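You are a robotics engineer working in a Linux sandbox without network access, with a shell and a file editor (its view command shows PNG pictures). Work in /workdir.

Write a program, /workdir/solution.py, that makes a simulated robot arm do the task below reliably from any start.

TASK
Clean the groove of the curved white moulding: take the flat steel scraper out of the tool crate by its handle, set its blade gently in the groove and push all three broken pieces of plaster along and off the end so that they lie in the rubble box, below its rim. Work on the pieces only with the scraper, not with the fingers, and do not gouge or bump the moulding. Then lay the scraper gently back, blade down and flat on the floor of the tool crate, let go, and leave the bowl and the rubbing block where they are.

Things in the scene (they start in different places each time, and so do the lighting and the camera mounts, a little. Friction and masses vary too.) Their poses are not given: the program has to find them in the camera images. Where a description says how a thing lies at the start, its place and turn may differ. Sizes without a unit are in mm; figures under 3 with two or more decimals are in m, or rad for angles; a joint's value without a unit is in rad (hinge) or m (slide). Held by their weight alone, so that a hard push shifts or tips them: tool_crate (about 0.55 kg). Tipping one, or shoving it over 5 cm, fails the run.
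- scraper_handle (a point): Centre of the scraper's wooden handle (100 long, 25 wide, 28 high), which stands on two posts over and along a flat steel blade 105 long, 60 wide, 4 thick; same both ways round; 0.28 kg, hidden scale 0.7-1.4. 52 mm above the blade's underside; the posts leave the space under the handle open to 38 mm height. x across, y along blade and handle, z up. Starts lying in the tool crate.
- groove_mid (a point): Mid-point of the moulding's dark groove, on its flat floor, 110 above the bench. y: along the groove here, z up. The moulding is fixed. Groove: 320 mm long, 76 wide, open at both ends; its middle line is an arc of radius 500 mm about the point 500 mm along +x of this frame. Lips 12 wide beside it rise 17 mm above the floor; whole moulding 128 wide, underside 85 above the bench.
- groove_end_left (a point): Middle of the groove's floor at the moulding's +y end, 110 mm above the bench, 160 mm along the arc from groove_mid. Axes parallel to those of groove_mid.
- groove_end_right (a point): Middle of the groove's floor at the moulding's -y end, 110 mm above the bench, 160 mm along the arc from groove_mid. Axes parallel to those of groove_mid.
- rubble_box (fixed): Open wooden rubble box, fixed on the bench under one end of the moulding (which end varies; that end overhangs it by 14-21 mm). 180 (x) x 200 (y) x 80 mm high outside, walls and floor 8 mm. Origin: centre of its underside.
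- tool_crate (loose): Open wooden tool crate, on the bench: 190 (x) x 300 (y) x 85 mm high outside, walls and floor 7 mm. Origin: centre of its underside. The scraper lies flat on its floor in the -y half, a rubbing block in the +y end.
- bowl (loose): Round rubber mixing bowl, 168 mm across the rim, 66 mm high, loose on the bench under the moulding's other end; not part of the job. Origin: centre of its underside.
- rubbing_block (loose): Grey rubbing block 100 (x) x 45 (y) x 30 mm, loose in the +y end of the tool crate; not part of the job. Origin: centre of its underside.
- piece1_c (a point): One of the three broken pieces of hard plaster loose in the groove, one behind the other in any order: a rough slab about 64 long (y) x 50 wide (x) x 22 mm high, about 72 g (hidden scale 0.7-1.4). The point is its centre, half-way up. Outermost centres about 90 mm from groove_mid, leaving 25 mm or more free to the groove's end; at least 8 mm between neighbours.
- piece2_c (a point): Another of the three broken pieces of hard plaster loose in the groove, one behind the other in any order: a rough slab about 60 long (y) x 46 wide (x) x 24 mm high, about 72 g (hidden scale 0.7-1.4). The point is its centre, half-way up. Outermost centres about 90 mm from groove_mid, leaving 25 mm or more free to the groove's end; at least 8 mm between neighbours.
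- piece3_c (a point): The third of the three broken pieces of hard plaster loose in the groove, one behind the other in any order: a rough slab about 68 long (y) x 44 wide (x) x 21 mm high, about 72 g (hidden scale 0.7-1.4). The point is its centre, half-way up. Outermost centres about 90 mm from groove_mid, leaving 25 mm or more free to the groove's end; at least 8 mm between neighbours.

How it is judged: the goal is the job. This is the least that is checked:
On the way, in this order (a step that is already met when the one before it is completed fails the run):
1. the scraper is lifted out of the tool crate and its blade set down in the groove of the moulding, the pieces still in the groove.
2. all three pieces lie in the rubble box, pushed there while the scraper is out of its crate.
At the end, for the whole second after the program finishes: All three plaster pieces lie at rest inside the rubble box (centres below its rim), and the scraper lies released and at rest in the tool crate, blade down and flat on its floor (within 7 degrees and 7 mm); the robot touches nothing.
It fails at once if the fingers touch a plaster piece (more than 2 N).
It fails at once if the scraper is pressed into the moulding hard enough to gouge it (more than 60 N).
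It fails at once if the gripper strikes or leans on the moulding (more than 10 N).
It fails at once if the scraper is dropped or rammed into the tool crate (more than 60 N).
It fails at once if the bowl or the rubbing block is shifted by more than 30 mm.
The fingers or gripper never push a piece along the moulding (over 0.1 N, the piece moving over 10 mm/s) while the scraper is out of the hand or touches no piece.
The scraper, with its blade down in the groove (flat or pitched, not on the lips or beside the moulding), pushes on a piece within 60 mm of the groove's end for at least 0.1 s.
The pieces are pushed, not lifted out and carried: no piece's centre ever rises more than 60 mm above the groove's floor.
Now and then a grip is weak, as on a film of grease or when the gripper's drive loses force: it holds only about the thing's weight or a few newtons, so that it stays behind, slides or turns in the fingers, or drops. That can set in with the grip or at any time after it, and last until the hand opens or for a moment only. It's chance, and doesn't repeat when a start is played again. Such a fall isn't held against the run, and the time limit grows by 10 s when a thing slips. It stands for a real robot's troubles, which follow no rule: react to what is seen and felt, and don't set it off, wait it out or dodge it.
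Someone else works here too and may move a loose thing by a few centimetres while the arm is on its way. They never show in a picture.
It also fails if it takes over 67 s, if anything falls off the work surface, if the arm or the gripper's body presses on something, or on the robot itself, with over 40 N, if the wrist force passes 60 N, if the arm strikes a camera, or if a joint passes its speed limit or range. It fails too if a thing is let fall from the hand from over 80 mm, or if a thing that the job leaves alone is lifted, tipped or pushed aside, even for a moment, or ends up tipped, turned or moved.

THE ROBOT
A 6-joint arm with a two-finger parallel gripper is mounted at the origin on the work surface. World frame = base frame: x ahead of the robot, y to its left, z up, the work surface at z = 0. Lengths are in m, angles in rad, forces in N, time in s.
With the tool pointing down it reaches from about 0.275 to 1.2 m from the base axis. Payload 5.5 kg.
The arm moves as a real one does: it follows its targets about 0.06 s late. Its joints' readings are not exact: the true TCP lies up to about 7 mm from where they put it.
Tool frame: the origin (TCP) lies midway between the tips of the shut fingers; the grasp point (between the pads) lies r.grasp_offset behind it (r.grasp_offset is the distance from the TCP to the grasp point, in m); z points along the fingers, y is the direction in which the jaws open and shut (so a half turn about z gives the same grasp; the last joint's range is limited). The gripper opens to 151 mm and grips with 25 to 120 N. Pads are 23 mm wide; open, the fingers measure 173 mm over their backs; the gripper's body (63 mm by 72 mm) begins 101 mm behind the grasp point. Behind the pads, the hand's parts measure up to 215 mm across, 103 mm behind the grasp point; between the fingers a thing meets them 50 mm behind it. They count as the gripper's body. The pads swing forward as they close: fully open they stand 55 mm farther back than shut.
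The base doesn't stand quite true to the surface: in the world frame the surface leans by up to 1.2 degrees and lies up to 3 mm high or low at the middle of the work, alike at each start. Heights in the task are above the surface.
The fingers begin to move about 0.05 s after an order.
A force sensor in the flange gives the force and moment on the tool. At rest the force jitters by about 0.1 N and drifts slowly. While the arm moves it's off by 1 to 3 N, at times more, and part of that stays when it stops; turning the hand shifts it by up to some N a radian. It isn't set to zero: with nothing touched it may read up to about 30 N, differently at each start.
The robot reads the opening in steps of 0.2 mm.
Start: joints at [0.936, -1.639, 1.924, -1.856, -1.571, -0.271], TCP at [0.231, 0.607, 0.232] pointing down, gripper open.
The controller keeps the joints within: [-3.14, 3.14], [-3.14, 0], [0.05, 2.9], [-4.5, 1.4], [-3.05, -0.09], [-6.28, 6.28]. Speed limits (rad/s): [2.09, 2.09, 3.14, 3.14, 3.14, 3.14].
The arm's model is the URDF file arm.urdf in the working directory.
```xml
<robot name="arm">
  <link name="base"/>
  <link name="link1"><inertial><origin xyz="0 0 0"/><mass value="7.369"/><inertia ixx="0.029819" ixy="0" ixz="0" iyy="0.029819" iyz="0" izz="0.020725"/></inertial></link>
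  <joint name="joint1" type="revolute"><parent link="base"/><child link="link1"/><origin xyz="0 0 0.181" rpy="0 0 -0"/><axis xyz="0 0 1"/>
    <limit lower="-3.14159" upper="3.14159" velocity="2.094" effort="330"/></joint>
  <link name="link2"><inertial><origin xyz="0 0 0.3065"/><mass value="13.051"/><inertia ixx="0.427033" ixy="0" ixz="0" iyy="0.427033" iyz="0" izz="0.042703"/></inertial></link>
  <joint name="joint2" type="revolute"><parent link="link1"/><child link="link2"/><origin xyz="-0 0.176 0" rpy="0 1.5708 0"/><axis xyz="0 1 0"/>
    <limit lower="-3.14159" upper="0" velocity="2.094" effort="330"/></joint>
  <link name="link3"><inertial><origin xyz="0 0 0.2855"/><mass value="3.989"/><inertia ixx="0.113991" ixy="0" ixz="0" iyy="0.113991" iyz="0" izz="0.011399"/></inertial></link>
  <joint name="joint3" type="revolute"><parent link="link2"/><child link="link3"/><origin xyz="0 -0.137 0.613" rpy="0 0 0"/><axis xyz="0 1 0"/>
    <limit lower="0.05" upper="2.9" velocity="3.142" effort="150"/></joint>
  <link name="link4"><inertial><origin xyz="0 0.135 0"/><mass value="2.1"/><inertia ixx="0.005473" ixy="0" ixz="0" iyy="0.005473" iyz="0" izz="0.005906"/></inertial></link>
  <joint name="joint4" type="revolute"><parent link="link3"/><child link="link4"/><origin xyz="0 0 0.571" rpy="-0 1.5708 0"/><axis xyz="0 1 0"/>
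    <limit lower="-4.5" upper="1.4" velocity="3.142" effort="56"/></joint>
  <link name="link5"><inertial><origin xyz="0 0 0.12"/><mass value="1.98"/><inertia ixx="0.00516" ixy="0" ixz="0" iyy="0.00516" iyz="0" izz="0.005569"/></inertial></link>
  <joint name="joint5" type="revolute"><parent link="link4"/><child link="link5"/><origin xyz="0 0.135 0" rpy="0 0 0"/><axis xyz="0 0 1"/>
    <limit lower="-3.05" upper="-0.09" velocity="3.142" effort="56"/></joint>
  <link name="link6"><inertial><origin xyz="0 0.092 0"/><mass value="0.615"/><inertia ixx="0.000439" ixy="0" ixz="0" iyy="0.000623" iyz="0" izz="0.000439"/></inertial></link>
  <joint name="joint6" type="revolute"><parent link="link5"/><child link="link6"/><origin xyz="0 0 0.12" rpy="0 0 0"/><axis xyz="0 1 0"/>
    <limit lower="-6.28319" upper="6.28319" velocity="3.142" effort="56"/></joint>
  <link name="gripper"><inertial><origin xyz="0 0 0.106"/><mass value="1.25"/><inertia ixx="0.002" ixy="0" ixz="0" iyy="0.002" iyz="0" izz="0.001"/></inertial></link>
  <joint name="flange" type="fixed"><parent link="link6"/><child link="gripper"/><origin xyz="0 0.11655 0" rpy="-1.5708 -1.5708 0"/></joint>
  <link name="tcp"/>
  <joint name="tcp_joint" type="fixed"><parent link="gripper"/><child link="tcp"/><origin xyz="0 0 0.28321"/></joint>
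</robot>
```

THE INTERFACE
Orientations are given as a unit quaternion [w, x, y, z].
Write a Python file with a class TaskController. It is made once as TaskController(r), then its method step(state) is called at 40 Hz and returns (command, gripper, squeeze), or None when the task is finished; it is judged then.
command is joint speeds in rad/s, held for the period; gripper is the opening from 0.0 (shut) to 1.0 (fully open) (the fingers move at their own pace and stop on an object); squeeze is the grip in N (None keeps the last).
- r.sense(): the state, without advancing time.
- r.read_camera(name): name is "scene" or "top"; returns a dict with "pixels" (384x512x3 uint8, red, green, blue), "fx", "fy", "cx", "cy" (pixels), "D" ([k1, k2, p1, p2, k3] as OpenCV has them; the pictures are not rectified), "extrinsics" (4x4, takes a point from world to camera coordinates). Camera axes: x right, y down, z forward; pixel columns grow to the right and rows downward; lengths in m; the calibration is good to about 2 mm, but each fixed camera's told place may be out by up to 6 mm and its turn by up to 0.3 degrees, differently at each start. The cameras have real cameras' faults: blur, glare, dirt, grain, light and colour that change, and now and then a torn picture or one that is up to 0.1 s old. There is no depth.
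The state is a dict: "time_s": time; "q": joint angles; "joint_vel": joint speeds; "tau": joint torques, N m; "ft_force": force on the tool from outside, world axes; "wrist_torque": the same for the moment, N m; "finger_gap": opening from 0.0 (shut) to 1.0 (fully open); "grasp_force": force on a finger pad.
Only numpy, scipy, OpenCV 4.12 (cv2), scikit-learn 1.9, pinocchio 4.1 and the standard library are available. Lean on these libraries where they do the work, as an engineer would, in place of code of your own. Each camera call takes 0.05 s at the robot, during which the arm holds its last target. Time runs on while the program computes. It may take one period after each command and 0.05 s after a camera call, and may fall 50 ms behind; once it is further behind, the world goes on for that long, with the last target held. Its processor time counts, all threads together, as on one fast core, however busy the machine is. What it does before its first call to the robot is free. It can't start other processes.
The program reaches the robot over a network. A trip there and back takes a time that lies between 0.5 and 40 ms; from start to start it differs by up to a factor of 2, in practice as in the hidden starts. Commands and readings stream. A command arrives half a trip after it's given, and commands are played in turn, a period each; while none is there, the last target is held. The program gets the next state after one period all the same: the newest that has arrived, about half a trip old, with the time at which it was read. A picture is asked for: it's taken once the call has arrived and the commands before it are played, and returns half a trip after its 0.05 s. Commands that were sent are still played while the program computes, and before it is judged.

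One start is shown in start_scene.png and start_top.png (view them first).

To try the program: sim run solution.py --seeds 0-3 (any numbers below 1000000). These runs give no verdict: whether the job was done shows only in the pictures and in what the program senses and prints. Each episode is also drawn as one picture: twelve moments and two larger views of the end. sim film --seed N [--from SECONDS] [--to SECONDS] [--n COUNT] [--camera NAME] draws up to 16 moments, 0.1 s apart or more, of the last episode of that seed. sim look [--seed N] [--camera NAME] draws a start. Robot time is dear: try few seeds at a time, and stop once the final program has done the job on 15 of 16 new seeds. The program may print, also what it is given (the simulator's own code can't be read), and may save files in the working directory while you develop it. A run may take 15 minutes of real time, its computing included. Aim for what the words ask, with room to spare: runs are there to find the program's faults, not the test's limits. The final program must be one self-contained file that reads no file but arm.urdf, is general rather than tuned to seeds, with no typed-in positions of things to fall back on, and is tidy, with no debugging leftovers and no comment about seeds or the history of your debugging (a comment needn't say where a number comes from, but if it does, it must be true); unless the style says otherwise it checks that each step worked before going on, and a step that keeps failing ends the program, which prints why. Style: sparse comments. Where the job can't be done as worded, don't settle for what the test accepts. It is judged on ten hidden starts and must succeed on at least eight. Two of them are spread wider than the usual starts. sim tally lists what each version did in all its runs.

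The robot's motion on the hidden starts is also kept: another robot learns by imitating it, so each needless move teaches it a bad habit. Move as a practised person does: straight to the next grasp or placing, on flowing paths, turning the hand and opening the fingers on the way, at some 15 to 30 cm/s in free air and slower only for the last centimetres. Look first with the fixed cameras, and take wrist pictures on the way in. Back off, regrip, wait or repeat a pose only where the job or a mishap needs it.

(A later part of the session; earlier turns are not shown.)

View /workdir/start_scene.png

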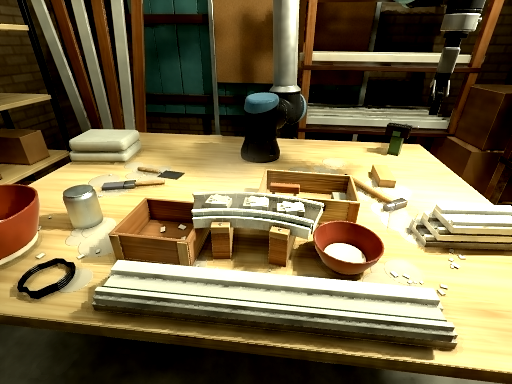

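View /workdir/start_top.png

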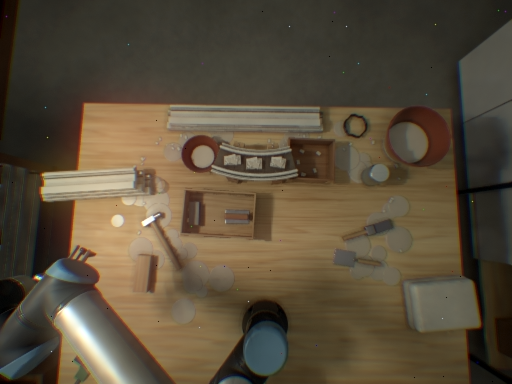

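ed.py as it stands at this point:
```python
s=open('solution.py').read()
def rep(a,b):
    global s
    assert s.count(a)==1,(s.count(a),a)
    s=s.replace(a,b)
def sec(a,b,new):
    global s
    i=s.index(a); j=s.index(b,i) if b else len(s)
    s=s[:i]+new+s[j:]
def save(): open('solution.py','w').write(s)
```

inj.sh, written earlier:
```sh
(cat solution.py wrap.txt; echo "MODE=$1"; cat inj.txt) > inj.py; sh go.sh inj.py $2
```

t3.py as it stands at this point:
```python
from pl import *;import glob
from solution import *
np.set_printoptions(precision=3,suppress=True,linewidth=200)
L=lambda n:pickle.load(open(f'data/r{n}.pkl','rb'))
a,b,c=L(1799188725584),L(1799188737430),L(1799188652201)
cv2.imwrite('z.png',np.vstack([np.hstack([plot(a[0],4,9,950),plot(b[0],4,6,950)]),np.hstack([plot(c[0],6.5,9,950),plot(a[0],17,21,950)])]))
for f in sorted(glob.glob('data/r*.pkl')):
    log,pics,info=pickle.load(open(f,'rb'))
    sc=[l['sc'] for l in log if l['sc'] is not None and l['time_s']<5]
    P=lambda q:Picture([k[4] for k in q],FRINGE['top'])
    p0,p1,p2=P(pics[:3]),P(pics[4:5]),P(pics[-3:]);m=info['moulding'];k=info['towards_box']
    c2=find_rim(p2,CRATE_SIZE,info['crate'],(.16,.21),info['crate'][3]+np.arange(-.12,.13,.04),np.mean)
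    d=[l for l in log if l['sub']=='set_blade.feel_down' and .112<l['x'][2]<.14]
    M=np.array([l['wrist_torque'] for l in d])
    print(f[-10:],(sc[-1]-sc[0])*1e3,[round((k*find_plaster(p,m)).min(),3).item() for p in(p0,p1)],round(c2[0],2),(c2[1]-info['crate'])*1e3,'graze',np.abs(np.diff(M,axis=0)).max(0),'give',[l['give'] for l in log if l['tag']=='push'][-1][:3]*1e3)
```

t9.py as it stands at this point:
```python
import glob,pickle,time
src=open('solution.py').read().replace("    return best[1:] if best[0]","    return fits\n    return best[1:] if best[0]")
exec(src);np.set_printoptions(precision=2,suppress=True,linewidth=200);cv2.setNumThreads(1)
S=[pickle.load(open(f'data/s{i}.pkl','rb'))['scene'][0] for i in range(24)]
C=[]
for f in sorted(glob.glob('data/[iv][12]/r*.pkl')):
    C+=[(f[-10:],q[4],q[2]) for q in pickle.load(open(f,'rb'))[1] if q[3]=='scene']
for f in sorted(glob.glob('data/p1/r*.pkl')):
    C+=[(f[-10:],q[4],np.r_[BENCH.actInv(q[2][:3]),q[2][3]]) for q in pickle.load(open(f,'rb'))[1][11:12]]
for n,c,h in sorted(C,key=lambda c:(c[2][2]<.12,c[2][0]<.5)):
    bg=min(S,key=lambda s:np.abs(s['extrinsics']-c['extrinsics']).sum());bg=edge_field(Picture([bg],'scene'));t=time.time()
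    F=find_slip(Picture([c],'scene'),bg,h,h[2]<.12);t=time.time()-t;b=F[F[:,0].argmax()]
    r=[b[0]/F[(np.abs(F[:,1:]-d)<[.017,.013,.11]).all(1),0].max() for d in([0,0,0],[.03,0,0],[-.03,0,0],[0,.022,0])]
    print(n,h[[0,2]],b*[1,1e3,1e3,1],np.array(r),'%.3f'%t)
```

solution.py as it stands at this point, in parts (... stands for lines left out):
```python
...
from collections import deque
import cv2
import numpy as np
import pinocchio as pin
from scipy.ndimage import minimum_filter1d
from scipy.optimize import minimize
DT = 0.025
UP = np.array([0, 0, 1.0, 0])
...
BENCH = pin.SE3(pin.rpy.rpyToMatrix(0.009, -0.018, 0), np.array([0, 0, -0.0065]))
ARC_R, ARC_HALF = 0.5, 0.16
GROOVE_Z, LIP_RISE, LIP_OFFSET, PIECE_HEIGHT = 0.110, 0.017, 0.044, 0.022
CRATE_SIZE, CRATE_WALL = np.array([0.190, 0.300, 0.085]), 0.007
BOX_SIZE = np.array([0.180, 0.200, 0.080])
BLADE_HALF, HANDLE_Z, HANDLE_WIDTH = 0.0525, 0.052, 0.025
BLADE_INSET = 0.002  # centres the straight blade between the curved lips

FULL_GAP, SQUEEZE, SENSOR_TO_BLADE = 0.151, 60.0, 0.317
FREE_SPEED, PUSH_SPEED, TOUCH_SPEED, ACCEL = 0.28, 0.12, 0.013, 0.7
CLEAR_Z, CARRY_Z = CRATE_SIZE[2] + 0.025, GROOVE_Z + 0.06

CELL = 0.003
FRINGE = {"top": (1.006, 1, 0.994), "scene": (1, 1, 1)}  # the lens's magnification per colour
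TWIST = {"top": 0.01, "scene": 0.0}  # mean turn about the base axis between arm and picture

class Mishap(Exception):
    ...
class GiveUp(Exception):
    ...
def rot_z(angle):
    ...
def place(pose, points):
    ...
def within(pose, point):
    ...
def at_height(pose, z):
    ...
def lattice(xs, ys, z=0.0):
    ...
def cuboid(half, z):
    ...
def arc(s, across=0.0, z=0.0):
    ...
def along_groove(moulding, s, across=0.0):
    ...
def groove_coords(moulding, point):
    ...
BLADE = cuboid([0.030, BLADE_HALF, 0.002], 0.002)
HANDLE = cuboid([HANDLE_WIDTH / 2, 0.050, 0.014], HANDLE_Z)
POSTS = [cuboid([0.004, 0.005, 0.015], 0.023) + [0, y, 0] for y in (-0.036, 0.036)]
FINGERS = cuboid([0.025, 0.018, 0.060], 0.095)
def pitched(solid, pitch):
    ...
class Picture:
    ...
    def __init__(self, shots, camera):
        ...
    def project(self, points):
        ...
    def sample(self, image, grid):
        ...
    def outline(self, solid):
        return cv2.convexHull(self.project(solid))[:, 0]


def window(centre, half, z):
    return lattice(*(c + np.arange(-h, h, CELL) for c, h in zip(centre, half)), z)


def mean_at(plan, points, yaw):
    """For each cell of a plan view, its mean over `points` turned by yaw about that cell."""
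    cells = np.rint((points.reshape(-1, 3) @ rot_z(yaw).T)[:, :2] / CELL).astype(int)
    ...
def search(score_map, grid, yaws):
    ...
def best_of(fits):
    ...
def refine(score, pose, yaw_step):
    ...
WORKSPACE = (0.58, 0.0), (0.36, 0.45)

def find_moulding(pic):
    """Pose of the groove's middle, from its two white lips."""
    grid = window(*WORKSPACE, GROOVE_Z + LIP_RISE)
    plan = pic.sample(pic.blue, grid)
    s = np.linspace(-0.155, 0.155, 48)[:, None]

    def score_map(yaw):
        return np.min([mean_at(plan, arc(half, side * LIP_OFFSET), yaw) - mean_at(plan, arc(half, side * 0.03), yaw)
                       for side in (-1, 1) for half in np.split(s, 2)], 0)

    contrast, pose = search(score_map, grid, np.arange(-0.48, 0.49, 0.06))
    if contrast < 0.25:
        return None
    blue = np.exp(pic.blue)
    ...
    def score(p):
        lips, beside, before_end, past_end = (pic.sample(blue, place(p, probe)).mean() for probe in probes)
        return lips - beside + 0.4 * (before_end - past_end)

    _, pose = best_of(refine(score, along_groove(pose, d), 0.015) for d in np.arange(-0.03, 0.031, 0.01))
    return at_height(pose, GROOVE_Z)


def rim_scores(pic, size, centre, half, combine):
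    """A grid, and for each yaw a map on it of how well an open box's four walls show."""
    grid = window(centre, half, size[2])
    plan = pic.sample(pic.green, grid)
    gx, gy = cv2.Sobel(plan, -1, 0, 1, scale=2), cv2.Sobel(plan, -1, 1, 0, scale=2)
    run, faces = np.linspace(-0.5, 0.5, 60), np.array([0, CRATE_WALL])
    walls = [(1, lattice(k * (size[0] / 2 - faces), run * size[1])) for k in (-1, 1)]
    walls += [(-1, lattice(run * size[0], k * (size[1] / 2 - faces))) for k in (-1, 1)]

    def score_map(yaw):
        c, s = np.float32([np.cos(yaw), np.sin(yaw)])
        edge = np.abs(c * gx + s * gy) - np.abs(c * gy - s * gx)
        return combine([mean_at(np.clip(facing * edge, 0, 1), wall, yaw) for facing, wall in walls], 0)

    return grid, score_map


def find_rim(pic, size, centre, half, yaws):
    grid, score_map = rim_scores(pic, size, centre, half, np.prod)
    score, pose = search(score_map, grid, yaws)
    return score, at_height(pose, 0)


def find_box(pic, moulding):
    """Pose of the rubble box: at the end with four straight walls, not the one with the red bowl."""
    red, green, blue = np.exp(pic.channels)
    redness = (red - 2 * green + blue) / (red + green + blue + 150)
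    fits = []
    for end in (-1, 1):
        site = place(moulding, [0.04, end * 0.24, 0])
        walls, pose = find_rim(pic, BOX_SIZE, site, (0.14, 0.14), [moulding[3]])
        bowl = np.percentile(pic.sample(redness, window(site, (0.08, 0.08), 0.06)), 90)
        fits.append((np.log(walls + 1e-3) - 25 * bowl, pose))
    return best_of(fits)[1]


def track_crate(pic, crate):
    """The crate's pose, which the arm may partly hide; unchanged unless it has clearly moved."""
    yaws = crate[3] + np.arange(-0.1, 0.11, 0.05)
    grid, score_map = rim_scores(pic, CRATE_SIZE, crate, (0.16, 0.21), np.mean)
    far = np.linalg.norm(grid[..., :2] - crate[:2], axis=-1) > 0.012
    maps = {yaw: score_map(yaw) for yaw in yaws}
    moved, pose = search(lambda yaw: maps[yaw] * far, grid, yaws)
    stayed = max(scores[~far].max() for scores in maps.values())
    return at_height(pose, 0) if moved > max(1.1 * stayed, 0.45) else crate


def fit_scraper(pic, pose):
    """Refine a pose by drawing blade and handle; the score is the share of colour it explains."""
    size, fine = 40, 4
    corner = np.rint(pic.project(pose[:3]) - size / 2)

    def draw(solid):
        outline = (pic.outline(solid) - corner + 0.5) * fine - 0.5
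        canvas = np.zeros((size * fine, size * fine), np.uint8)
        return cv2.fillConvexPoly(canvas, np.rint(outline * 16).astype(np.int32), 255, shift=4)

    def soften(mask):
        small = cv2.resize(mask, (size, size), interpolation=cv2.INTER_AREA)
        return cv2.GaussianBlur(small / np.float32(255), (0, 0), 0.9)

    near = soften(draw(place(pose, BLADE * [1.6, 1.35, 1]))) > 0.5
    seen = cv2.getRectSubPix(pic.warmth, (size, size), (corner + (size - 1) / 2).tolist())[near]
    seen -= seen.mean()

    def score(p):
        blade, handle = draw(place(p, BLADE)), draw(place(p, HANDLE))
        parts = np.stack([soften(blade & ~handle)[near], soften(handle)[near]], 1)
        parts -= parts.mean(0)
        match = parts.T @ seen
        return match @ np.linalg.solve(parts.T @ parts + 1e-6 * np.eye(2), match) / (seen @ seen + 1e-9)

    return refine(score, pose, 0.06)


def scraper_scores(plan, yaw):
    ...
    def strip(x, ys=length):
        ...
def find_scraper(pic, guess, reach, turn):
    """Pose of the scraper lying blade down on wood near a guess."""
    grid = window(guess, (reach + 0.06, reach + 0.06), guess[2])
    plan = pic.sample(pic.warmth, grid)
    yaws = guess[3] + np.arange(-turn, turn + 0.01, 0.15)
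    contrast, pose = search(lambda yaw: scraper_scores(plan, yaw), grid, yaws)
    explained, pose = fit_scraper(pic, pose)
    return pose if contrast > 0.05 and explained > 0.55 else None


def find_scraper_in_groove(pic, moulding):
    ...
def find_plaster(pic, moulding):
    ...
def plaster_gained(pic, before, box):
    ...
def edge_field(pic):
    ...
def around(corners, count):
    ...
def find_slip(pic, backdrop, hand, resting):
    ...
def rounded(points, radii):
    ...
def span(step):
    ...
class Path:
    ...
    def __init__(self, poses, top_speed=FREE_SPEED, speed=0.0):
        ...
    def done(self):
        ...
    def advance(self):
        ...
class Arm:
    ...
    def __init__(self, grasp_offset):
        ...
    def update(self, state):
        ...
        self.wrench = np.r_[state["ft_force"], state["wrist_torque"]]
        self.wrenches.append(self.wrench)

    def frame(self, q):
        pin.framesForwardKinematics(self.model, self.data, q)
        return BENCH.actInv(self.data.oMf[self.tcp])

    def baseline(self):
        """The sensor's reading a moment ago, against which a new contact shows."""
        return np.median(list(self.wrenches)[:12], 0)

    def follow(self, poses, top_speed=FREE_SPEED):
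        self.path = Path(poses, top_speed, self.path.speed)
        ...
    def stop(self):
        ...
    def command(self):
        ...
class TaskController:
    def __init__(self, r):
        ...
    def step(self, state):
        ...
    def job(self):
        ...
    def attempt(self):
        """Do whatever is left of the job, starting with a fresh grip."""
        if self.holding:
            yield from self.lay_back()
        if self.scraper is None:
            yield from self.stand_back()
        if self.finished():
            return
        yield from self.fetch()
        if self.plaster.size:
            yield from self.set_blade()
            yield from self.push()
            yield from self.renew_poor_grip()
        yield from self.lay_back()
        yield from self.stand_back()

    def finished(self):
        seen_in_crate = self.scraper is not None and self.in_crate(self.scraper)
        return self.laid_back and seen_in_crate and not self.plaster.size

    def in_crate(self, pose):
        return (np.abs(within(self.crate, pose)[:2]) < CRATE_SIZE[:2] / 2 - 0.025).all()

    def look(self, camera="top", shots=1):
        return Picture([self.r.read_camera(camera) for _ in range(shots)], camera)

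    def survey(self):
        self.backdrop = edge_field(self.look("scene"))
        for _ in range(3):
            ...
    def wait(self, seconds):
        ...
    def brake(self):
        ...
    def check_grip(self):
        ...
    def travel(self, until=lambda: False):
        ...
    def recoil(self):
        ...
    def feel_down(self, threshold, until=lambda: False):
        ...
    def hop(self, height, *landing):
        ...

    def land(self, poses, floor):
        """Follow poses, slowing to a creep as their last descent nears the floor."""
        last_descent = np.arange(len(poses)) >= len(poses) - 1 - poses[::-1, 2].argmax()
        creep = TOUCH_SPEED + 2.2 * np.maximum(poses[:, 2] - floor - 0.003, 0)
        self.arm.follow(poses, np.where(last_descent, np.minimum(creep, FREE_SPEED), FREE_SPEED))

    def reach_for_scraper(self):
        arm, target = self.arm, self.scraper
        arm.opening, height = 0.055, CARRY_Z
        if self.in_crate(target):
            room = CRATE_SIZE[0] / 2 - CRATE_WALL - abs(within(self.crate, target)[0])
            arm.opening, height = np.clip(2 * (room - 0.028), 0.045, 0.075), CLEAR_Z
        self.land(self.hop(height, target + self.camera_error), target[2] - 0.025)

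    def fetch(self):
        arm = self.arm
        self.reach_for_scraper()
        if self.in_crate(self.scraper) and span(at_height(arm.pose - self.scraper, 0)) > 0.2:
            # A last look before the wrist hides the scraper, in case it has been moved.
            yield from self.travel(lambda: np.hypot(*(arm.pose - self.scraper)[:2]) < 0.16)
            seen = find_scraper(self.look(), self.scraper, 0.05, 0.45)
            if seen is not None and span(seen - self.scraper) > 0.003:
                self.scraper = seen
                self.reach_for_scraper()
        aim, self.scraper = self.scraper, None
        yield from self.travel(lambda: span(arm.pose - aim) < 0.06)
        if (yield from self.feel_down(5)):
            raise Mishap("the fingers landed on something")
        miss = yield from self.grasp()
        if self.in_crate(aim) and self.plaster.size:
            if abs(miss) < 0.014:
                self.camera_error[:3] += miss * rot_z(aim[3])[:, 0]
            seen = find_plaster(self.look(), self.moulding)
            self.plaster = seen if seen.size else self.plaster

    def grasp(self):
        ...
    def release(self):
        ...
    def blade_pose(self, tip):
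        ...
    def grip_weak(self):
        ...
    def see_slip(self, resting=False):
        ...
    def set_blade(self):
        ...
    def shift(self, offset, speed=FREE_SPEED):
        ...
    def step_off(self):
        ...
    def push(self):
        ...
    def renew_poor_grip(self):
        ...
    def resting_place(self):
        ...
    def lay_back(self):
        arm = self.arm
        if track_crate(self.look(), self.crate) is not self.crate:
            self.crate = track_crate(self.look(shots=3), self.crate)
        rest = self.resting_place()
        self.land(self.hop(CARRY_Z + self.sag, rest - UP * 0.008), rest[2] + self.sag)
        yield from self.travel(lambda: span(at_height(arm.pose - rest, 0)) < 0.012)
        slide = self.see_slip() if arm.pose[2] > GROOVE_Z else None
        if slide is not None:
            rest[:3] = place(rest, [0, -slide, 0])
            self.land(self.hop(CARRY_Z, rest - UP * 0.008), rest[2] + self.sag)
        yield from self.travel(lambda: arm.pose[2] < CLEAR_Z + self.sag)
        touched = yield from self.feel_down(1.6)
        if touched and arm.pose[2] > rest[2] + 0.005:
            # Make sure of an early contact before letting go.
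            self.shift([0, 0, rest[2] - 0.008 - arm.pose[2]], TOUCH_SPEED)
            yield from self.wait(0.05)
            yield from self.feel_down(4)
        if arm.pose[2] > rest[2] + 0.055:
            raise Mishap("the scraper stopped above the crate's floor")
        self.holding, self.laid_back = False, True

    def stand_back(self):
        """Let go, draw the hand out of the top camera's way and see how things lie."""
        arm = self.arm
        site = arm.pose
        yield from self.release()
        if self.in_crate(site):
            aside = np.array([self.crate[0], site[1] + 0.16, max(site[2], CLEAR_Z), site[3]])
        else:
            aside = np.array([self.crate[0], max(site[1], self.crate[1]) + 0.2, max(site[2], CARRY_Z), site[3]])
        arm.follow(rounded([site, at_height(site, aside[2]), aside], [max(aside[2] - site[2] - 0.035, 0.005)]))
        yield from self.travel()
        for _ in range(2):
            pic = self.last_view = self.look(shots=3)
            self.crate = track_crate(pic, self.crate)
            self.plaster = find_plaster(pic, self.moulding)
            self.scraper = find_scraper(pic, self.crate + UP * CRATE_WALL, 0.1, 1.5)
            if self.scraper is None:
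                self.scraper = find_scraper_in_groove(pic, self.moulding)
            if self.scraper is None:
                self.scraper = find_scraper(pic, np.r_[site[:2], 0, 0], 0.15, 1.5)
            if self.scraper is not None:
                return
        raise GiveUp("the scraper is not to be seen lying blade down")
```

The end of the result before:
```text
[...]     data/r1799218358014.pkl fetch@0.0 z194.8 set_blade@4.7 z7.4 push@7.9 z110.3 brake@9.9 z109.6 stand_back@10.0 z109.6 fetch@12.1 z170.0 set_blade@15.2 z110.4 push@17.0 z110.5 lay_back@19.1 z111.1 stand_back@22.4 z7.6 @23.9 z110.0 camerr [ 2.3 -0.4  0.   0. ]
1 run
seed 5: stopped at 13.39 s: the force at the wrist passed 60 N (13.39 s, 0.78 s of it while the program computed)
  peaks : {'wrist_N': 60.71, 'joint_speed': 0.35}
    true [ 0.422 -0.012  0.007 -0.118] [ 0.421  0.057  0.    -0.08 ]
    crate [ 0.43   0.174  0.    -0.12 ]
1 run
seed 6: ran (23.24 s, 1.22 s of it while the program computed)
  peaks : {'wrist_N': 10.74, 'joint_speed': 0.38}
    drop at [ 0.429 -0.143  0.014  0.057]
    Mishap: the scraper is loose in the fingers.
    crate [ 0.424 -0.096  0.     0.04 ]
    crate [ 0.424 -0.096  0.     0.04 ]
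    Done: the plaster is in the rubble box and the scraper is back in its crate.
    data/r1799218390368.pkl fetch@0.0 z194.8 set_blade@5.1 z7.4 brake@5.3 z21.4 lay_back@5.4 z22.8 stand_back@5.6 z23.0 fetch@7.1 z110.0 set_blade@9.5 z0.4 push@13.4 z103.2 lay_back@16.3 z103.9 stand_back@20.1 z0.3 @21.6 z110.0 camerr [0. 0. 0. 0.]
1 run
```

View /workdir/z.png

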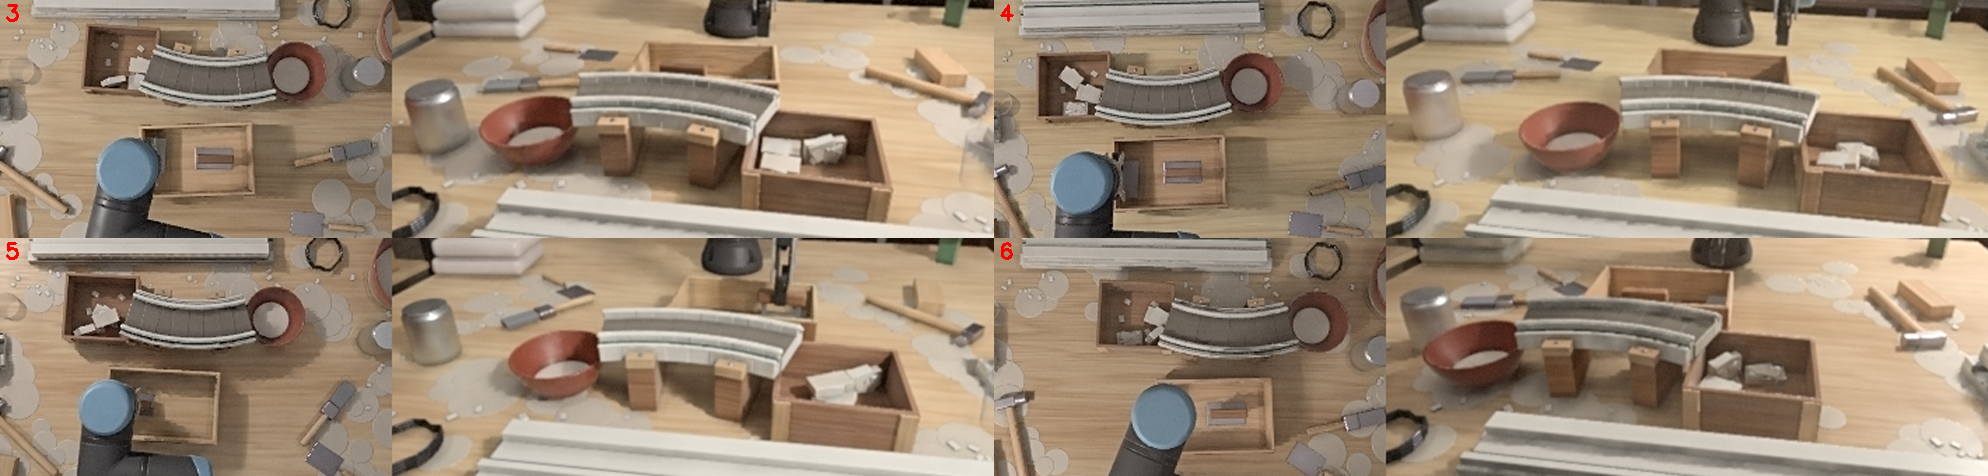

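```bash
cd /workdir; mkdir -p data/i3; mv data/r*.pkl data/i3; python3 - <<'E'
from ed import *
rep('''def rim_scores(pic, size, centre, half, combine):
    """A grid, and for each yaw a map on it of how well an open box's four walls show."""
    grid = window(centre, half, size[2])
''','''def rim_scores(pic, size, grid, yaw, hidden=False):
    """For an open box centred on each cell of the grid, how well each of its four walls shows."""
''')
sec('''
    def score_map(yaw):
        c, s = np.float32''',"def find_box(",'''    c, s = np.float32([np.cos(yaw), np.sin(yaw)])
    edge = np.abs(c * gx + s * gy) - np.abs(c * gy - s * gx)
    return np.array([mean_at(np.where(hidden, np.float32(0.4), np.clip(facing * edge, 0, 1)), wall, yaw)
                     for facing, wall in walls])


def find_rim(pic, size, centre, half, yaws):
    grid = window(centre, half, size[2])
    score, pose = search(lambda yaw: rim_scores(pic, size, grid, yaw).prod(0), grid, yaws)
    return score, at_height(pose, 0)


''')
sec("def track_crate(","def fit_scraper(",'''def track_crate(pic, crate, links):
    """The crate's pose, as seen past the arm's links; unchanged unless it has clearly been nudged."""
    grid = window(crate, (0.165, 0.22), CRATE_SIZE[2])
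    hidden = pic.sample(pic.silhouette(links, 0.07), grid) > 0.5
    distance = np.linalg.norm(grid[..., :2] - crate[:2], axis=-1)
    maps = {yaw: rim_scores(pic, CRATE_SIZE, grid, yaw, hidden).mean(0) * (distance < 0.055)
            for yaw in crate[3] + np.arange(-0.12, 0.13, 0.04)}
    moved, pose = search(maps.get, grid, maps)
    stayed = max(scores[distance < 0.01].max() for scores in maps.values())
    return at_height(pose, 0) if moved > max(1.1 * stayed, 0.5) else crate


''')
rep('''        return cv2.convexHull(self.project(solid))[:, 0]
''','''        return cv2.convexHull(self.project(solid))[:, 0]

    def silhouette(self, chain, radius):
        """Mask of a chain of round links."""
        mask = np.zeros_like(self.green)
        points = np.linspace(chain[:-1], chain[1:], 20).reshape(-1, 3)
        for pixel, depth in zip(self.project(points), points @ self.R[2] + self.t[2]):
            cv2.circle(mask, np.int32(pixel).tolist(), int(self.focal[0] * radius / depth), 1, -1)
        return mask
''')
rep('''    def baseline(self):''','''    def links(self):
        """The joints from elbow to wrist, then the fingertips."""
        tip = self.frame(self.q).translation
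        return np.array([BENCH.actInv(self.data.oMi[joint].translation) for joint in range(3, 7)] + [tip])

    def baseline(self):''')
rep("track_crate(self.look(), self.crate)","track_crate(self.look(), self.crate, arm.links())")
rep("track_crate(self.look(shots=3), self.crate)","track_crate(self.look(shots=3), self.crate, arm.links())")
rep("track_crate(pic, self.crate)","track_crate(pic, self.crate, arm.links())")
sec("    def land(","    def reach_for",'''    def land(self, poses, floor, slowest=TOUCH_SPEED):
        """Follow poses, slowing to a creep as their last descent nears the floor."""
        last_descent = np.arange(len(poses)) >= len(poses) - 1 - poses[::-1, 2].argmax()
        creep = np.interp(poses[:, 2] - floor, [0.003, 0.02, 0.04, 0.1], [TOUCH_SPEED, 0.04, 0.065, FREE_SPEED])
        self.arm.follow(poses, np.where(last_descent, np.maximum(creep, slowest), FREE_SPEED))

''')
rep("target[2] - 0.025)","target[2] - 0.005, slowest=0.07)")
save()
E
cat > t10.py <<'E'
import glob,pickle,time
exec(open('solution.py').read().replace("    return pose if contrast > 0.05","    print('   [%.2f %.2f]'%(contrast,explained),pose)\n    return pose if contrast > 0.05"))
np.set_printoptions(precision=3,suppress=True,linewidth=200);cv2.setNumThreads(1);A=Arm(.018);C=[]
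first=lambda shots:find_rim(Picture(shots,'top'),CRATE_SIZE,*WORKSPACE,np.arange(-.32,.33,.04))[1]
for f in sorted(glob.glob('data/i[123]/r*.pkl')+glob.glob('data/r*.pkl')):
    log,pics,info=pickle.load(open(f,'rb'));c=first([q[4] for q in pics if q[3]=='top'][:3])
    C+=[(q[4],min(log,key=lambda l:abs(l['time_s']-q[1]))['q'],c) for q in pics if q[3]=='top' and q[2][0]>.55 and q[2][2]<.14][:1]
for f in sorted(glob.glob('data/p1/r*.pkl')):
    P=pickle.load(open(f,'rb'))[1];c=first([P[0][3]]);C+=[(q[3],q[1]['q'],c) for q in P[8:12]]
o=[]
for shot,q,c in C:
    A.q=q;p=Picture([shot],'top');L=A.links();t=time.time();same=track_crate(p,c,L) is c;t=time.time()-t
    print(same,'%.3f'%t,[int(1e3*np.hypot(*(track_crate(p,c+[.035*np.cos(a),.035*np.sin(a),0,.05],L)-c)[:2])) for a in np.arange(8)*np.pi/4])
    im=shot['pixels'][...,::-1].copy();im[...,2][p.silhouette(L,.07)>0]=200;o.append(im[60:320,100:420])
log,pics,info=pickle.load(open('data/i3/r1799218390368.pkl','rb'));sb=[q for q in pics if 'stand_back' in q[0]][:3]
find_scraper(Picture([q[4] for q in sb],'top'),info['crate']+UP*.007,.1,1.5)
cv2.imwrite('z.png',np.hstack(o[:4]+[sb[0][4]['pixels'][60:320,100:420,::-1]]))
E
python3 t10.py
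```

View /workdir/z.png

```text
True 0.044 [35, 0, 1, 2, 35, 2, 3, 1]
True 0.041 [35, 0, 1, 2, 35, 1, 3, 1]
True 0.041 [1, 0, 1, 0, 1, 1, 0, 1]
True 0.041 [35, 0, 3, 8, 7, 2, 9, 1]
True 0.041 [1, 0, 1, 0, 1, 1, 0, 1]
True 0.042 [35, 5, 3, 2, 35, 2, 4, 1]
True 0.044 [35, 3, 9, 8, 4, 8, 9, 3]
True 0.040 [35, 6, 6, 3, 35, 5, 4, 6]
True 0.042 [35, 3, 6, 5, 35, 8, 6, 6]
True 0.043 [35, 3, 1, 5, 35, 1, 2, 2]
True 0.043 [1, 0, 3, 0, 1, 2, 0, 1]
True 0.043 [35, 2, 3, 0, 13, 1, 2, 3]
True 0.041 [1, 6, 1, 0, 7, 1, 0, 2]
True 0.042 [2, 2, 3, 3, 1, 3, 2, 2]
True 0.042 [5, 6, 7, 5, 5, 4, 6, 4]
True 0.043 [7, 6, 7, 8, 5, 6, 8, 4]
True 0.043 [35, 3, 9, 8, 4, 8, 4, 4]
True 0.043 [4, 2, 1, 4, 4, 1, 4, 2]
True 0.043 [2, 0, 3, 2, 2, 2, 3, 1]
True 0.043 [35, 3, 3, 2, 35, 2, 3, 3]
True 0.043 [1, 3, 1, 0, 1, 1, 0, 1]
True 0.043 [1, 0, 1, 0, 1, 1, 2, 1]
   [0.29 0.41] [ 0.428 -0.14   0.007  0.046]
```

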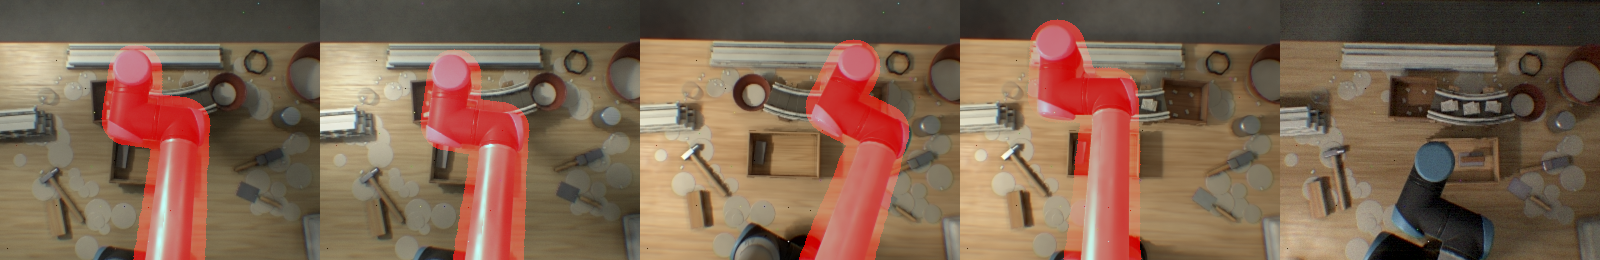

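```bash
cd /workdir; python3 - <<'E'
from ed import *
rep("max(1.1 * stayed","max(1.07 * stayed")
rep('''    def look(self, camera''','''    def clear_of(self, pose):
        """The least y at which the hand and wrist leave the top camera a view of the scraper at pose."""
        _, y, z = -self.first_view.R.T @ self.first_view.t
        return max(pose[1] + 0.15, y + (pose[1] + 0.12 - y) * (1 - WRIST_Z / z) + LINK_RADIUS)

    def look(self, camera''')
rep("silhouette(links, 0.07)","silhouette(links, LINK_RADIUS)")
rep("FREE_SPEED, PUSH","WRIST_Z, LINK_RADIUS = 0.62, 0.066\nFREE_SPEED, PUSH")
rep("if self.in_crate(self.scraper) and span(at_height(arm.pose - self.scraper, 0)) > 0.2:","if self.in_crate(self.scraper) and arm.pose[1] > self.clear_of(self.scraper) + 0.06:")
rep("np.hypot(*(arm.pose - self.scraper)[:2]) < 0.16","arm.pose[1] < self.clear_of(self.scraper)")
rep("site[1] + 0.16,","self.clear_of(site),")
rep('''            if self.scraper is not None:
                return
        raise GiveUp("the scraper is not''','''            if self.scraper is not None:
                if self.in_crate(self.scraper):
                    self.scraper[2] = CRATE_WALL
                return
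        raise GiveUp("the scraper is not''')
save()
E
sed -n '/^# The job/,$p' solution.py; sh inj.sh "('move',[.025,-.03,0,.2])" 5-5;  sh inj.sh "('move',[-.02,.03,0,-.2])" 6-6
```

```text
# The job

class TaskController:
    def __init__(self, r):
        cv2.setNumThreads(1)
        self.r = r
        self.arm = Arm(r.grasp_offset)
        self.camera_error = np.zeros(4)
        self.holding = self.laid_back = False
        self.sag = 0.0
        self.script = self.job()

    def step(self, state):
        self.arm.update(state)
        try:
            next(self.script)
        except StopIteration:
            return None
        except GiveUp as reason:
            print(f"Giving up: {reason}.")
            return None
        return self.arm.command()

    def job(self):
        self.survey()
        for _ in range(5):
            try:
                yield from self.attempt()
            except Mishap as mishap:
                print(f"Mishap: {mishap}.")
                yield from self.brake()
            if self.finished():
                break
        else:
            raise GiveUp("five tries have failed")
        if plaster_gained(self.last_view, self.first_view, self.box) < 0.003:
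            raise GiveUp("the groove is clear, but too little plaster shows in the rubble box")
        print("Done: the plaster is in the rubble box and the scraper is back in its crate.")

    def attempt(self):
        """Do whatever is left of the job, starting with a fresh grip."""
        if self.holding:
            yield from self.lay_back()
        if self.scraper is None:
            yield from self.stand_back()
        if self.finished():
            return
        yield from self.fetch()
        if self.plaster.size:
            yield from self.set_blade()
            yield from self.push()
            yield from self.renew_poor_grip()
        yield from self.lay_back()
        yield from self.stand_back()

    def finished(self):
        seen_in_crate = self.scraper is not None and self.in_crate(self.scraper)
        return self.laid_back and seen_in_crate and not self.plaster.size

    def in_crate(self, pose):
        return (np.abs(within(self.crate, pose)[:2]) < CRATE_SIZE[:2] / 2 - 0.025).all()

    def clear_of(self, pose):
        """The least y at which the hand and wrist leave the top camera a view of the scraper at pose."""
        _, y, z = -self.first_view.R.T @ self.first_view.t
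        return max(pose[1] + 0.15, y + (pose[1] + 0.12 - y) * (1 - WRIST_Z / z) + LINK_RADIUS)

    def look(self, camera="top", shots=1):
        return Picture([self.r.read_camera(camera) for _ in range(shots)], camera)

    def survey(self):
        self.backdrop = edge_field(self.look("scene"))
        for _ in range(3):
            pic = self.first_view = self.look(shots=3)
            self.moulding = find_moulding(pic)
            _, self.crate = find_rim(pic, CRATE_SIZE, *WORKSPACE, np.arange(-0.32, 0.33, 0.04))
            self.scraper = find_scraper(pic, self.crate + UP * CRATE_WALL, 0.1, 0.9)
            if self.moulding is None or self.scraper is None:
                continue
            self.box = find_box(pic, self.moulding)
            self.towards_box = np.sign(within(self.moulding, self.box)[1])
            self.plaster = find_plaster(pic, self.moulding)
            if self.plaster.size:
                return
        raise GiveUp("the moulding, the plaster or the scraper cannot be seen")

    def wait(self, seconds):
        for _ in range(round(seconds / DT)):
            yield

    def brake(self):
        path = self.arm.path
        while path.speed > 0.06:
            path.speed -= 3 * ACCEL * DT
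            yield
        self.arm.stop()

    def check_grip(self):
        if self.holding and self.arm.gap < HANDLE_WIDTH - 0.008:
            self.holding = False
            raise Mishap("the scraper slipped out of the fingers")

    def travel(self, until=lambda: False):
        arm = self.arm
        free = arm.baseline()
        while not (arm.path.done or until()):
            yield
            self.check_grip()
            if np.linalg.norm((arm.wrench - free)[:3]) > 22:
                self.recoil()
                raise Mishap("the hand met something on its way")

    def recoil(self):
        """Stop where the hand is, not at the target that runs ahead of it."""
        self.arm.pose = np.r_[self.arm.position, self.arm.pose[3]]
        self.arm.stop()

    def feel_down(self, threshold, until=lambda: False):
        """Go on along the path; True if it is cut short by a contact from below."""
        arm = self.arm
        while not (arm.path.done or until()):
            self.unloaded = arm.baseline()
            if arm.wrench[2] - self.unloaded[2] > threshold + 30 * arm.path.speed:
                self.recoil()
                return True
            yield
            self.check_grip()
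        return False

    def hop(self, height, *landing):
        """Poses up to `height`, across, and down through the landing poses."""
        here = self.arm.pose
        if span(at_height(landing[0] - here, 0)) < 0.025:
            height = max(here[2], landing[0][2])
        points = [here, at_height(here, max(height, here[2])), at_height(landing[0], height), *landing]
        radii = [np.clip(0.55 * (height - low[2]), 0.005, 0.065) for low in (here, landing[0])]
        return rounded(points, radii + [0.004] * len(landing))

    def land(self, poses, floor, slowest=TOUCH_SPEED):
        """Follow poses, slowing to a creep as their last descent nears the floor."""
        last_descent = np.arange(len(poses)) >= len(poses) - 1 - poses[::-1, 2].argmax()
        creep = np.interp(poses[:, 2] - floor, [0.003, 0.02, 0.04, 0.1], [TOUCH_SPEED, 0.04, 0.065, FREE_SPEED])
        self.arm.follow(poses, np.where(last_descent, np.maximum(creep, slowest), FREE_SPEED))

    def reach_for_scraper(self):
        arm, target = self.arm, self.scraper
        arm.opening, height = 0.055, CARRY_Z
        if self.in_crate(target):
            room = CRATE_SIZE[0] / 2 - CRATE_WALL - abs(within(self.crate, target)[0])
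            arm.opening, height = np.clip(2 * (room - 0.028), 0.045, 0.075), CLEAR_Z
        self.land(self.hop(height, target + self.camera_error), target[2] - 0.005, slowest=0.07)

    def fetch(self):
        arm = self.arm
        self.reach_for_scraper()
        if self.in_crate(self.scraper) and arm.pose[1] > self.clear_of(self.scraper) + 0.06:
            # A last look before the wrist hides the scraper, in case it has been moved.
            yield from self.travel(lambda: arm.pose[1] < self.clear_of(self.scraper))
            seen = find_scraper(self.look(), self.scraper, 0.05, 0.45)
            if seen is not None and span(seen - self.scraper) > 0.003:
                self.scraper = seen
                self.reach_for_scraper()
        aim, self.scraper = self.scraper, None
        yield from self.travel(lambda: span(arm.pose - aim) < 0.06)
        if (yield from self.feel_down(5)):
            raise Mishap("the fingers landed on something")
        miss = yield from self.grasp()
        if self.in_crate(aim) and self.plaster.size:
            if abs(miss) < 0.014:
                self.camera_error[:3] += miss * rot_z(aim[3])[:, 0]
            seen = find_plaster(self.look(), self.moulding)
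            self.plaster = seen if seen.size else self.plaster

    def grasp(self):
        """Close on the handle; returns how far aside it lay, told by which finger met it first and when."""
        arm = self.arm
        arm.opening = 0.0
        along = rot_z(arm.pose[3])[:, 1]
        yield from self.wait(0.1)
        free = np.mean(list(arm.wrenches)[-3:], 0)[3:]
        miss = 0.0
        for _ in range(round(0.9 / DT)):
            yield
            moment = (arm.wrench[3:] - free) @ along
            if not miss and abs(moment) > 0.08 and HANDLE_WIDTH + 0.001 < arm.gap < 0.068:
                miss = -np.sign(moment) * (arm.gap + 0.001 - HANDLE_WIDTH) / 2
            if arm.grip > 0.8 * SQUEEZE:
                break
        if self.grip_weak() or abs(arm.gap - HANDLE_WIDTH) > 0.006:
            raise Mishap("no firm grip on the handle")
        self.holding, self.laid_back, self.sag = True, False, 0.0
        return miss

    def release(self):
        arm = self.arm
        self.holding = False
        arm.opening = max(0.05, arm.gap + 0.01 * (arm.grip > 1))
        for _ in range(round(0.6 / DT)):
            if arm.gap < 0.036 or arm.grip > 1:
                yield

    def blade_pose(self, tip):
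        """Hand pose with the blade's leading edge `tip` along the groove, counted towards the box."""
        return along_groove(self.moulding, self.towards_box * (tip - BLADE_HALF), BLADE_INSET) + self.camera_error

    def grip_weak(self):
        return self.arm.grip < 0.7 * SQUEEZE

    def see_slip(self, resting=False):
        """The scraper's slide along the fingers if two pictures running show it shifted, else None."""
        for _ in range(2):
            slip = find_slip(self.look("scene"), self.backdrop, self.arm.pose, resting)
            if slip is None:
                return None
        slide, sag, pitch = slip
        self.sag = max(sag, 0) + 0.005 - pitched(BLADE, pitch)[:, 2].min()
        return slide

    def set_blade(self):
        """Lower the blade's leading end onto the groove's floor, behind the last piece."""
        arm = self.arm
        behind = (self.towards_box * self.plaster).min() - 0.021
        if abs(arm.pose[2] - GROOVE_Z) < 0.01:
            self.shift([0, 0, 0.035])
            yield from self.travel()
        for _ in range(3):
            self.tip = max(behind, 0.015 - ARC_HALF)
            floor = self.blade_pose(self.tip)
            landing = self.blade_pose(behind) + UP * 0.009, floor + UP * 0.004, floor - UP * 0.008
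            self.land(self.hop(CARRY_Z, *landing), GROOVE_Z)
            if span(arm.pose - landing[0]) > 0.06:
                yield from self.travel(lambda: span(arm.pose - landing[0]) < 0.04 or self.grip_weak())
                if self.grip_weak() or self.see_slip() is not None:
                    raise Mishap("the scraper is loose in the fingers")
                yield from self.wait(0.1)
            touched = yield from self.feel_down(3.5, lambda: arm.pose[2] < GROOVE_Z + LIP_RISE + 0.003)
            self.free_moment = np.mean(list(arm.wrenches)[-3:], 0)[3:]
            if not (touched or (yield from self.feel_down(2.2))):
                raise Mishap("the blade did not meet the groove's floor")
            height = arm.pose[2] - GROOVE_Z
            if height < 0.008:
                return
            if touched:
                break
            yield from self.step_off()
            behind -= 0.005
        self.sag = height
        raise Mishap("the blade stopped above the groove's floor")

    def shift(self, offset, speed=FREE_SPEED):
        """Start a short straight move, given in the hand's own frame."""
        here = self.arm.pose
        self.arm.follow(np.linspace(here, np.r_[place(here, offset), here[3]], 20), speed)

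    def step_off(self):
        """Draw the blade back off what it met. If that is a lip, the friction's twist tells which."""
        arm = self.arm
        self.shift([0, -0.005 * self.towards_box, -0.0005], 0.02)
        yield from self.travel()
        twist = np.median(list(arm.wrenches)[-6:], 0)[5] - self.free_moment[2]
        if abs(twist) > 0.012:
            self.camera_error[:3] -= 0.007 * np.sign(twist) * self.towards_box * rot_z(arm.pose[3])[:, 0]
        self.shift([0, 0, 0.014])
        yield from self.travel()

    def push(self):
        """Slide the blade to the groove's end, resting lightly on the floor and yielding to the lips."""
        arm = self.arm
        poses = np.array([self.blade_pose(tip) for tip in np.linspace(self.tip, ARC_HALF + 0.008, 200)])
        poses[:, 2] = arm.pose[2]
        arm.follow(poses, PUSH_SPEED)
        while not arm.path.done:
            yield
            self.check_grip()
            axes = rot_z(arm.pose[3])
            force, moment = (arm.wrench - np.r_[self.unloaded[:3], self.free_moment]).reshape(2, 3) @ axes
            # The moments are far less noisy than the horizontal forces.
            drag, side = np.array([-self.towards_box, -1]) * moment[:2] / SENSOR_TO_BLADE
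            if drag > 18 or np.linalg.norm(force) > 30:
                self.recoil()
                self.shift([0, -0.012 * self.towards_box, 0.002])
                yield from self.wait(0.4)
                raise Mishap("the blade jammed in the groove")
            arm.path.pace = np.interp(drag, [5, 12], [1, 0.15])
            arm.give[:3] += axes[:, 0] * np.clip(0.003 * (side - np.clip(side, -1.2, 1.2)), -0.02, 0.02) * DT
            arm.give[2] = np.clip(arm.give[2] + 0.0004 * (force[2] - 4) * DT, -0.004, 0.008)

    def renew_poor_grip(self):
        """While the groove still bears the scraper, take it afresh if the grip has weakened or slid."""
        arm = self.arm
        slide = self.see_slip(resting=True)
        if slide is None and not self.grip_weak():
            return
        print("Mishap: the grip gave way during the push.")
        yield from self.release()
        if slide is not None:
            s, across = groove_coords(self.moulding, arm.pose)
            arm.follow(np.linspace(arm.pose, along_groove(self.moulding, s + slide, across), 20))
            yield from self.travel()
        yield from self.grasp()

    def resting_place(self):
        """The middle of the crate's floor between the rubbing block and the far wall."""
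        return np.r_[place(self.crate, [0, -0.035, CRATE_WALL]), self.crate[3]] + self.camera_error

    def lay_back(self):
        arm = self.arm
        if track_crate(self.look(), self.crate, arm.links()) is not self.crate:
            self.crate = track_crate(self.look(shots=3), self.crate, arm.links())
        rest = self.resting_place()
        self.land(self.hop(CARRY_Z + self.sag, rest - UP * 0.008), rest[2] + self.sag)
        yield from self.travel(lambda: span(at_height(arm.pose - rest, 0)) < 0.012)
        slide = self.see_slip() if arm.pose[2] > GROOVE_Z else None
        if slide is not None:
            rest[:3] = place(rest, [0, -slide, 0])
            self.land(self.hop(CARRY_Z, rest - UP * 0.008), rest[2] + self.sag)
        yield from self.travel(lambda: arm.pose[2] < CLEAR_Z + self.sag)
        touched = yield from self.feel_down(1.6)
        if touched and arm.pose[2] > rest[2] + 0.005:
            # Make sure of an early contact before letting go.
            self.shift([0, 0, rest[2] - 0.008 - arm.pose[2]], TOUCH_SPEED)
            yield from self.wait(0.05)
            yield from self.feel_down(4)
        if arm.pose[2] > rest[2] + 0.055:
            raise Mishap("the scraper stopped above the crate's floor")
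        self.holding, self.laid_back = False, True

    def stand_back(self):
        """Let go, draw the hand out of the top camera's way and see how things lie."""
        arm = self.arm
        site = arm.pose
        yield from self.release()
        if self.in_crate(site):
            aside = np.array([self.crate[0], self.clear_of(site), max(site[2], CLEAR_Z), site[3]])
        else:
            aside = np.array([self.crate[0], max(site[1], self.crate[1]) + 0.2, max(site[2], CARRY_Z), site[3]])
        arm.follow(rounded([site, at_height(site, aside[2]), aside], [max(aside[2] - site[2] - 0.035, 0.005)]))
        yield from self.travel()
        for _ in range(2):
            pic = self.last_view = self.look(shots=3)
            self.crate = track_crate(pic, self.crate, arm.links())
            self.plaster = find_plaster(pic, self.moulding)
            self.scraper = find_scraper(pic, self.crate + UP * CRATE_WALL, 0.1, 1.5)
            if self.scraper is None:
                self.scraper = find_scraper_in_groove(pic, self.moulding)
            if self.scraper is None:
                self.scraper = find_scraper(pic, np.r_[site[:2], 0, 0], 0.15, 1.5)
            if self.scraper is not None:
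                if self.in_crate(self.scraper):
                    self.scraper[2] = CRATE_WALL
                return
        raise GiveUp("the scraper is not to be seen lying blade down")
seed 5: ran (18.3 s, 1.06 s of it while the program computed)
  peaks : {'wrist_N': 11.07, 'joint_speed': 0.36}
    true [ 0.422 -0.012  0.007 -0.118] [ 0.421  0.057  0.    -0.08 ]
    crate [ 0.413  0.053  0.    -0.14 ]
    Done: the plaster is in the rubble box and the scraper is back in its crate.
    data/r1799218824433.pkl fetch@0.0 z194.8 set_blade@5.1 z7.4 push@8.7 z110.2 lay_back@11.6 z111.0 stand_back@15.2 z7.5 @16.7 z110.0 camerr [-1.4  0.2  0.   0. ]
1 run
seed 6: ran (18.7 s, 0.97 s of it while the program computed)
  peaks : {'wrist_N': 10.86, 'joint_speed': 0.39}
    true [ 0.429 -0.143  0.007  0.057] [ 0.424 -0.096  0.     0.04 ]
    crate [ 0.428 -0.097  0.     0.06 ]
    Done: the plaster is in the rubble box and the scraper is back in its crate.
    data/r1799218844867.pkl fetch@0.0 z194.8 set_blade@5.4 z7.4 push@8.9 z110.1 lay_back@11.8 z111.0 stand_back@15.4 z7.7 @17.1 z110.0 camerr [0. 0. 0. 0.]
1 run
```

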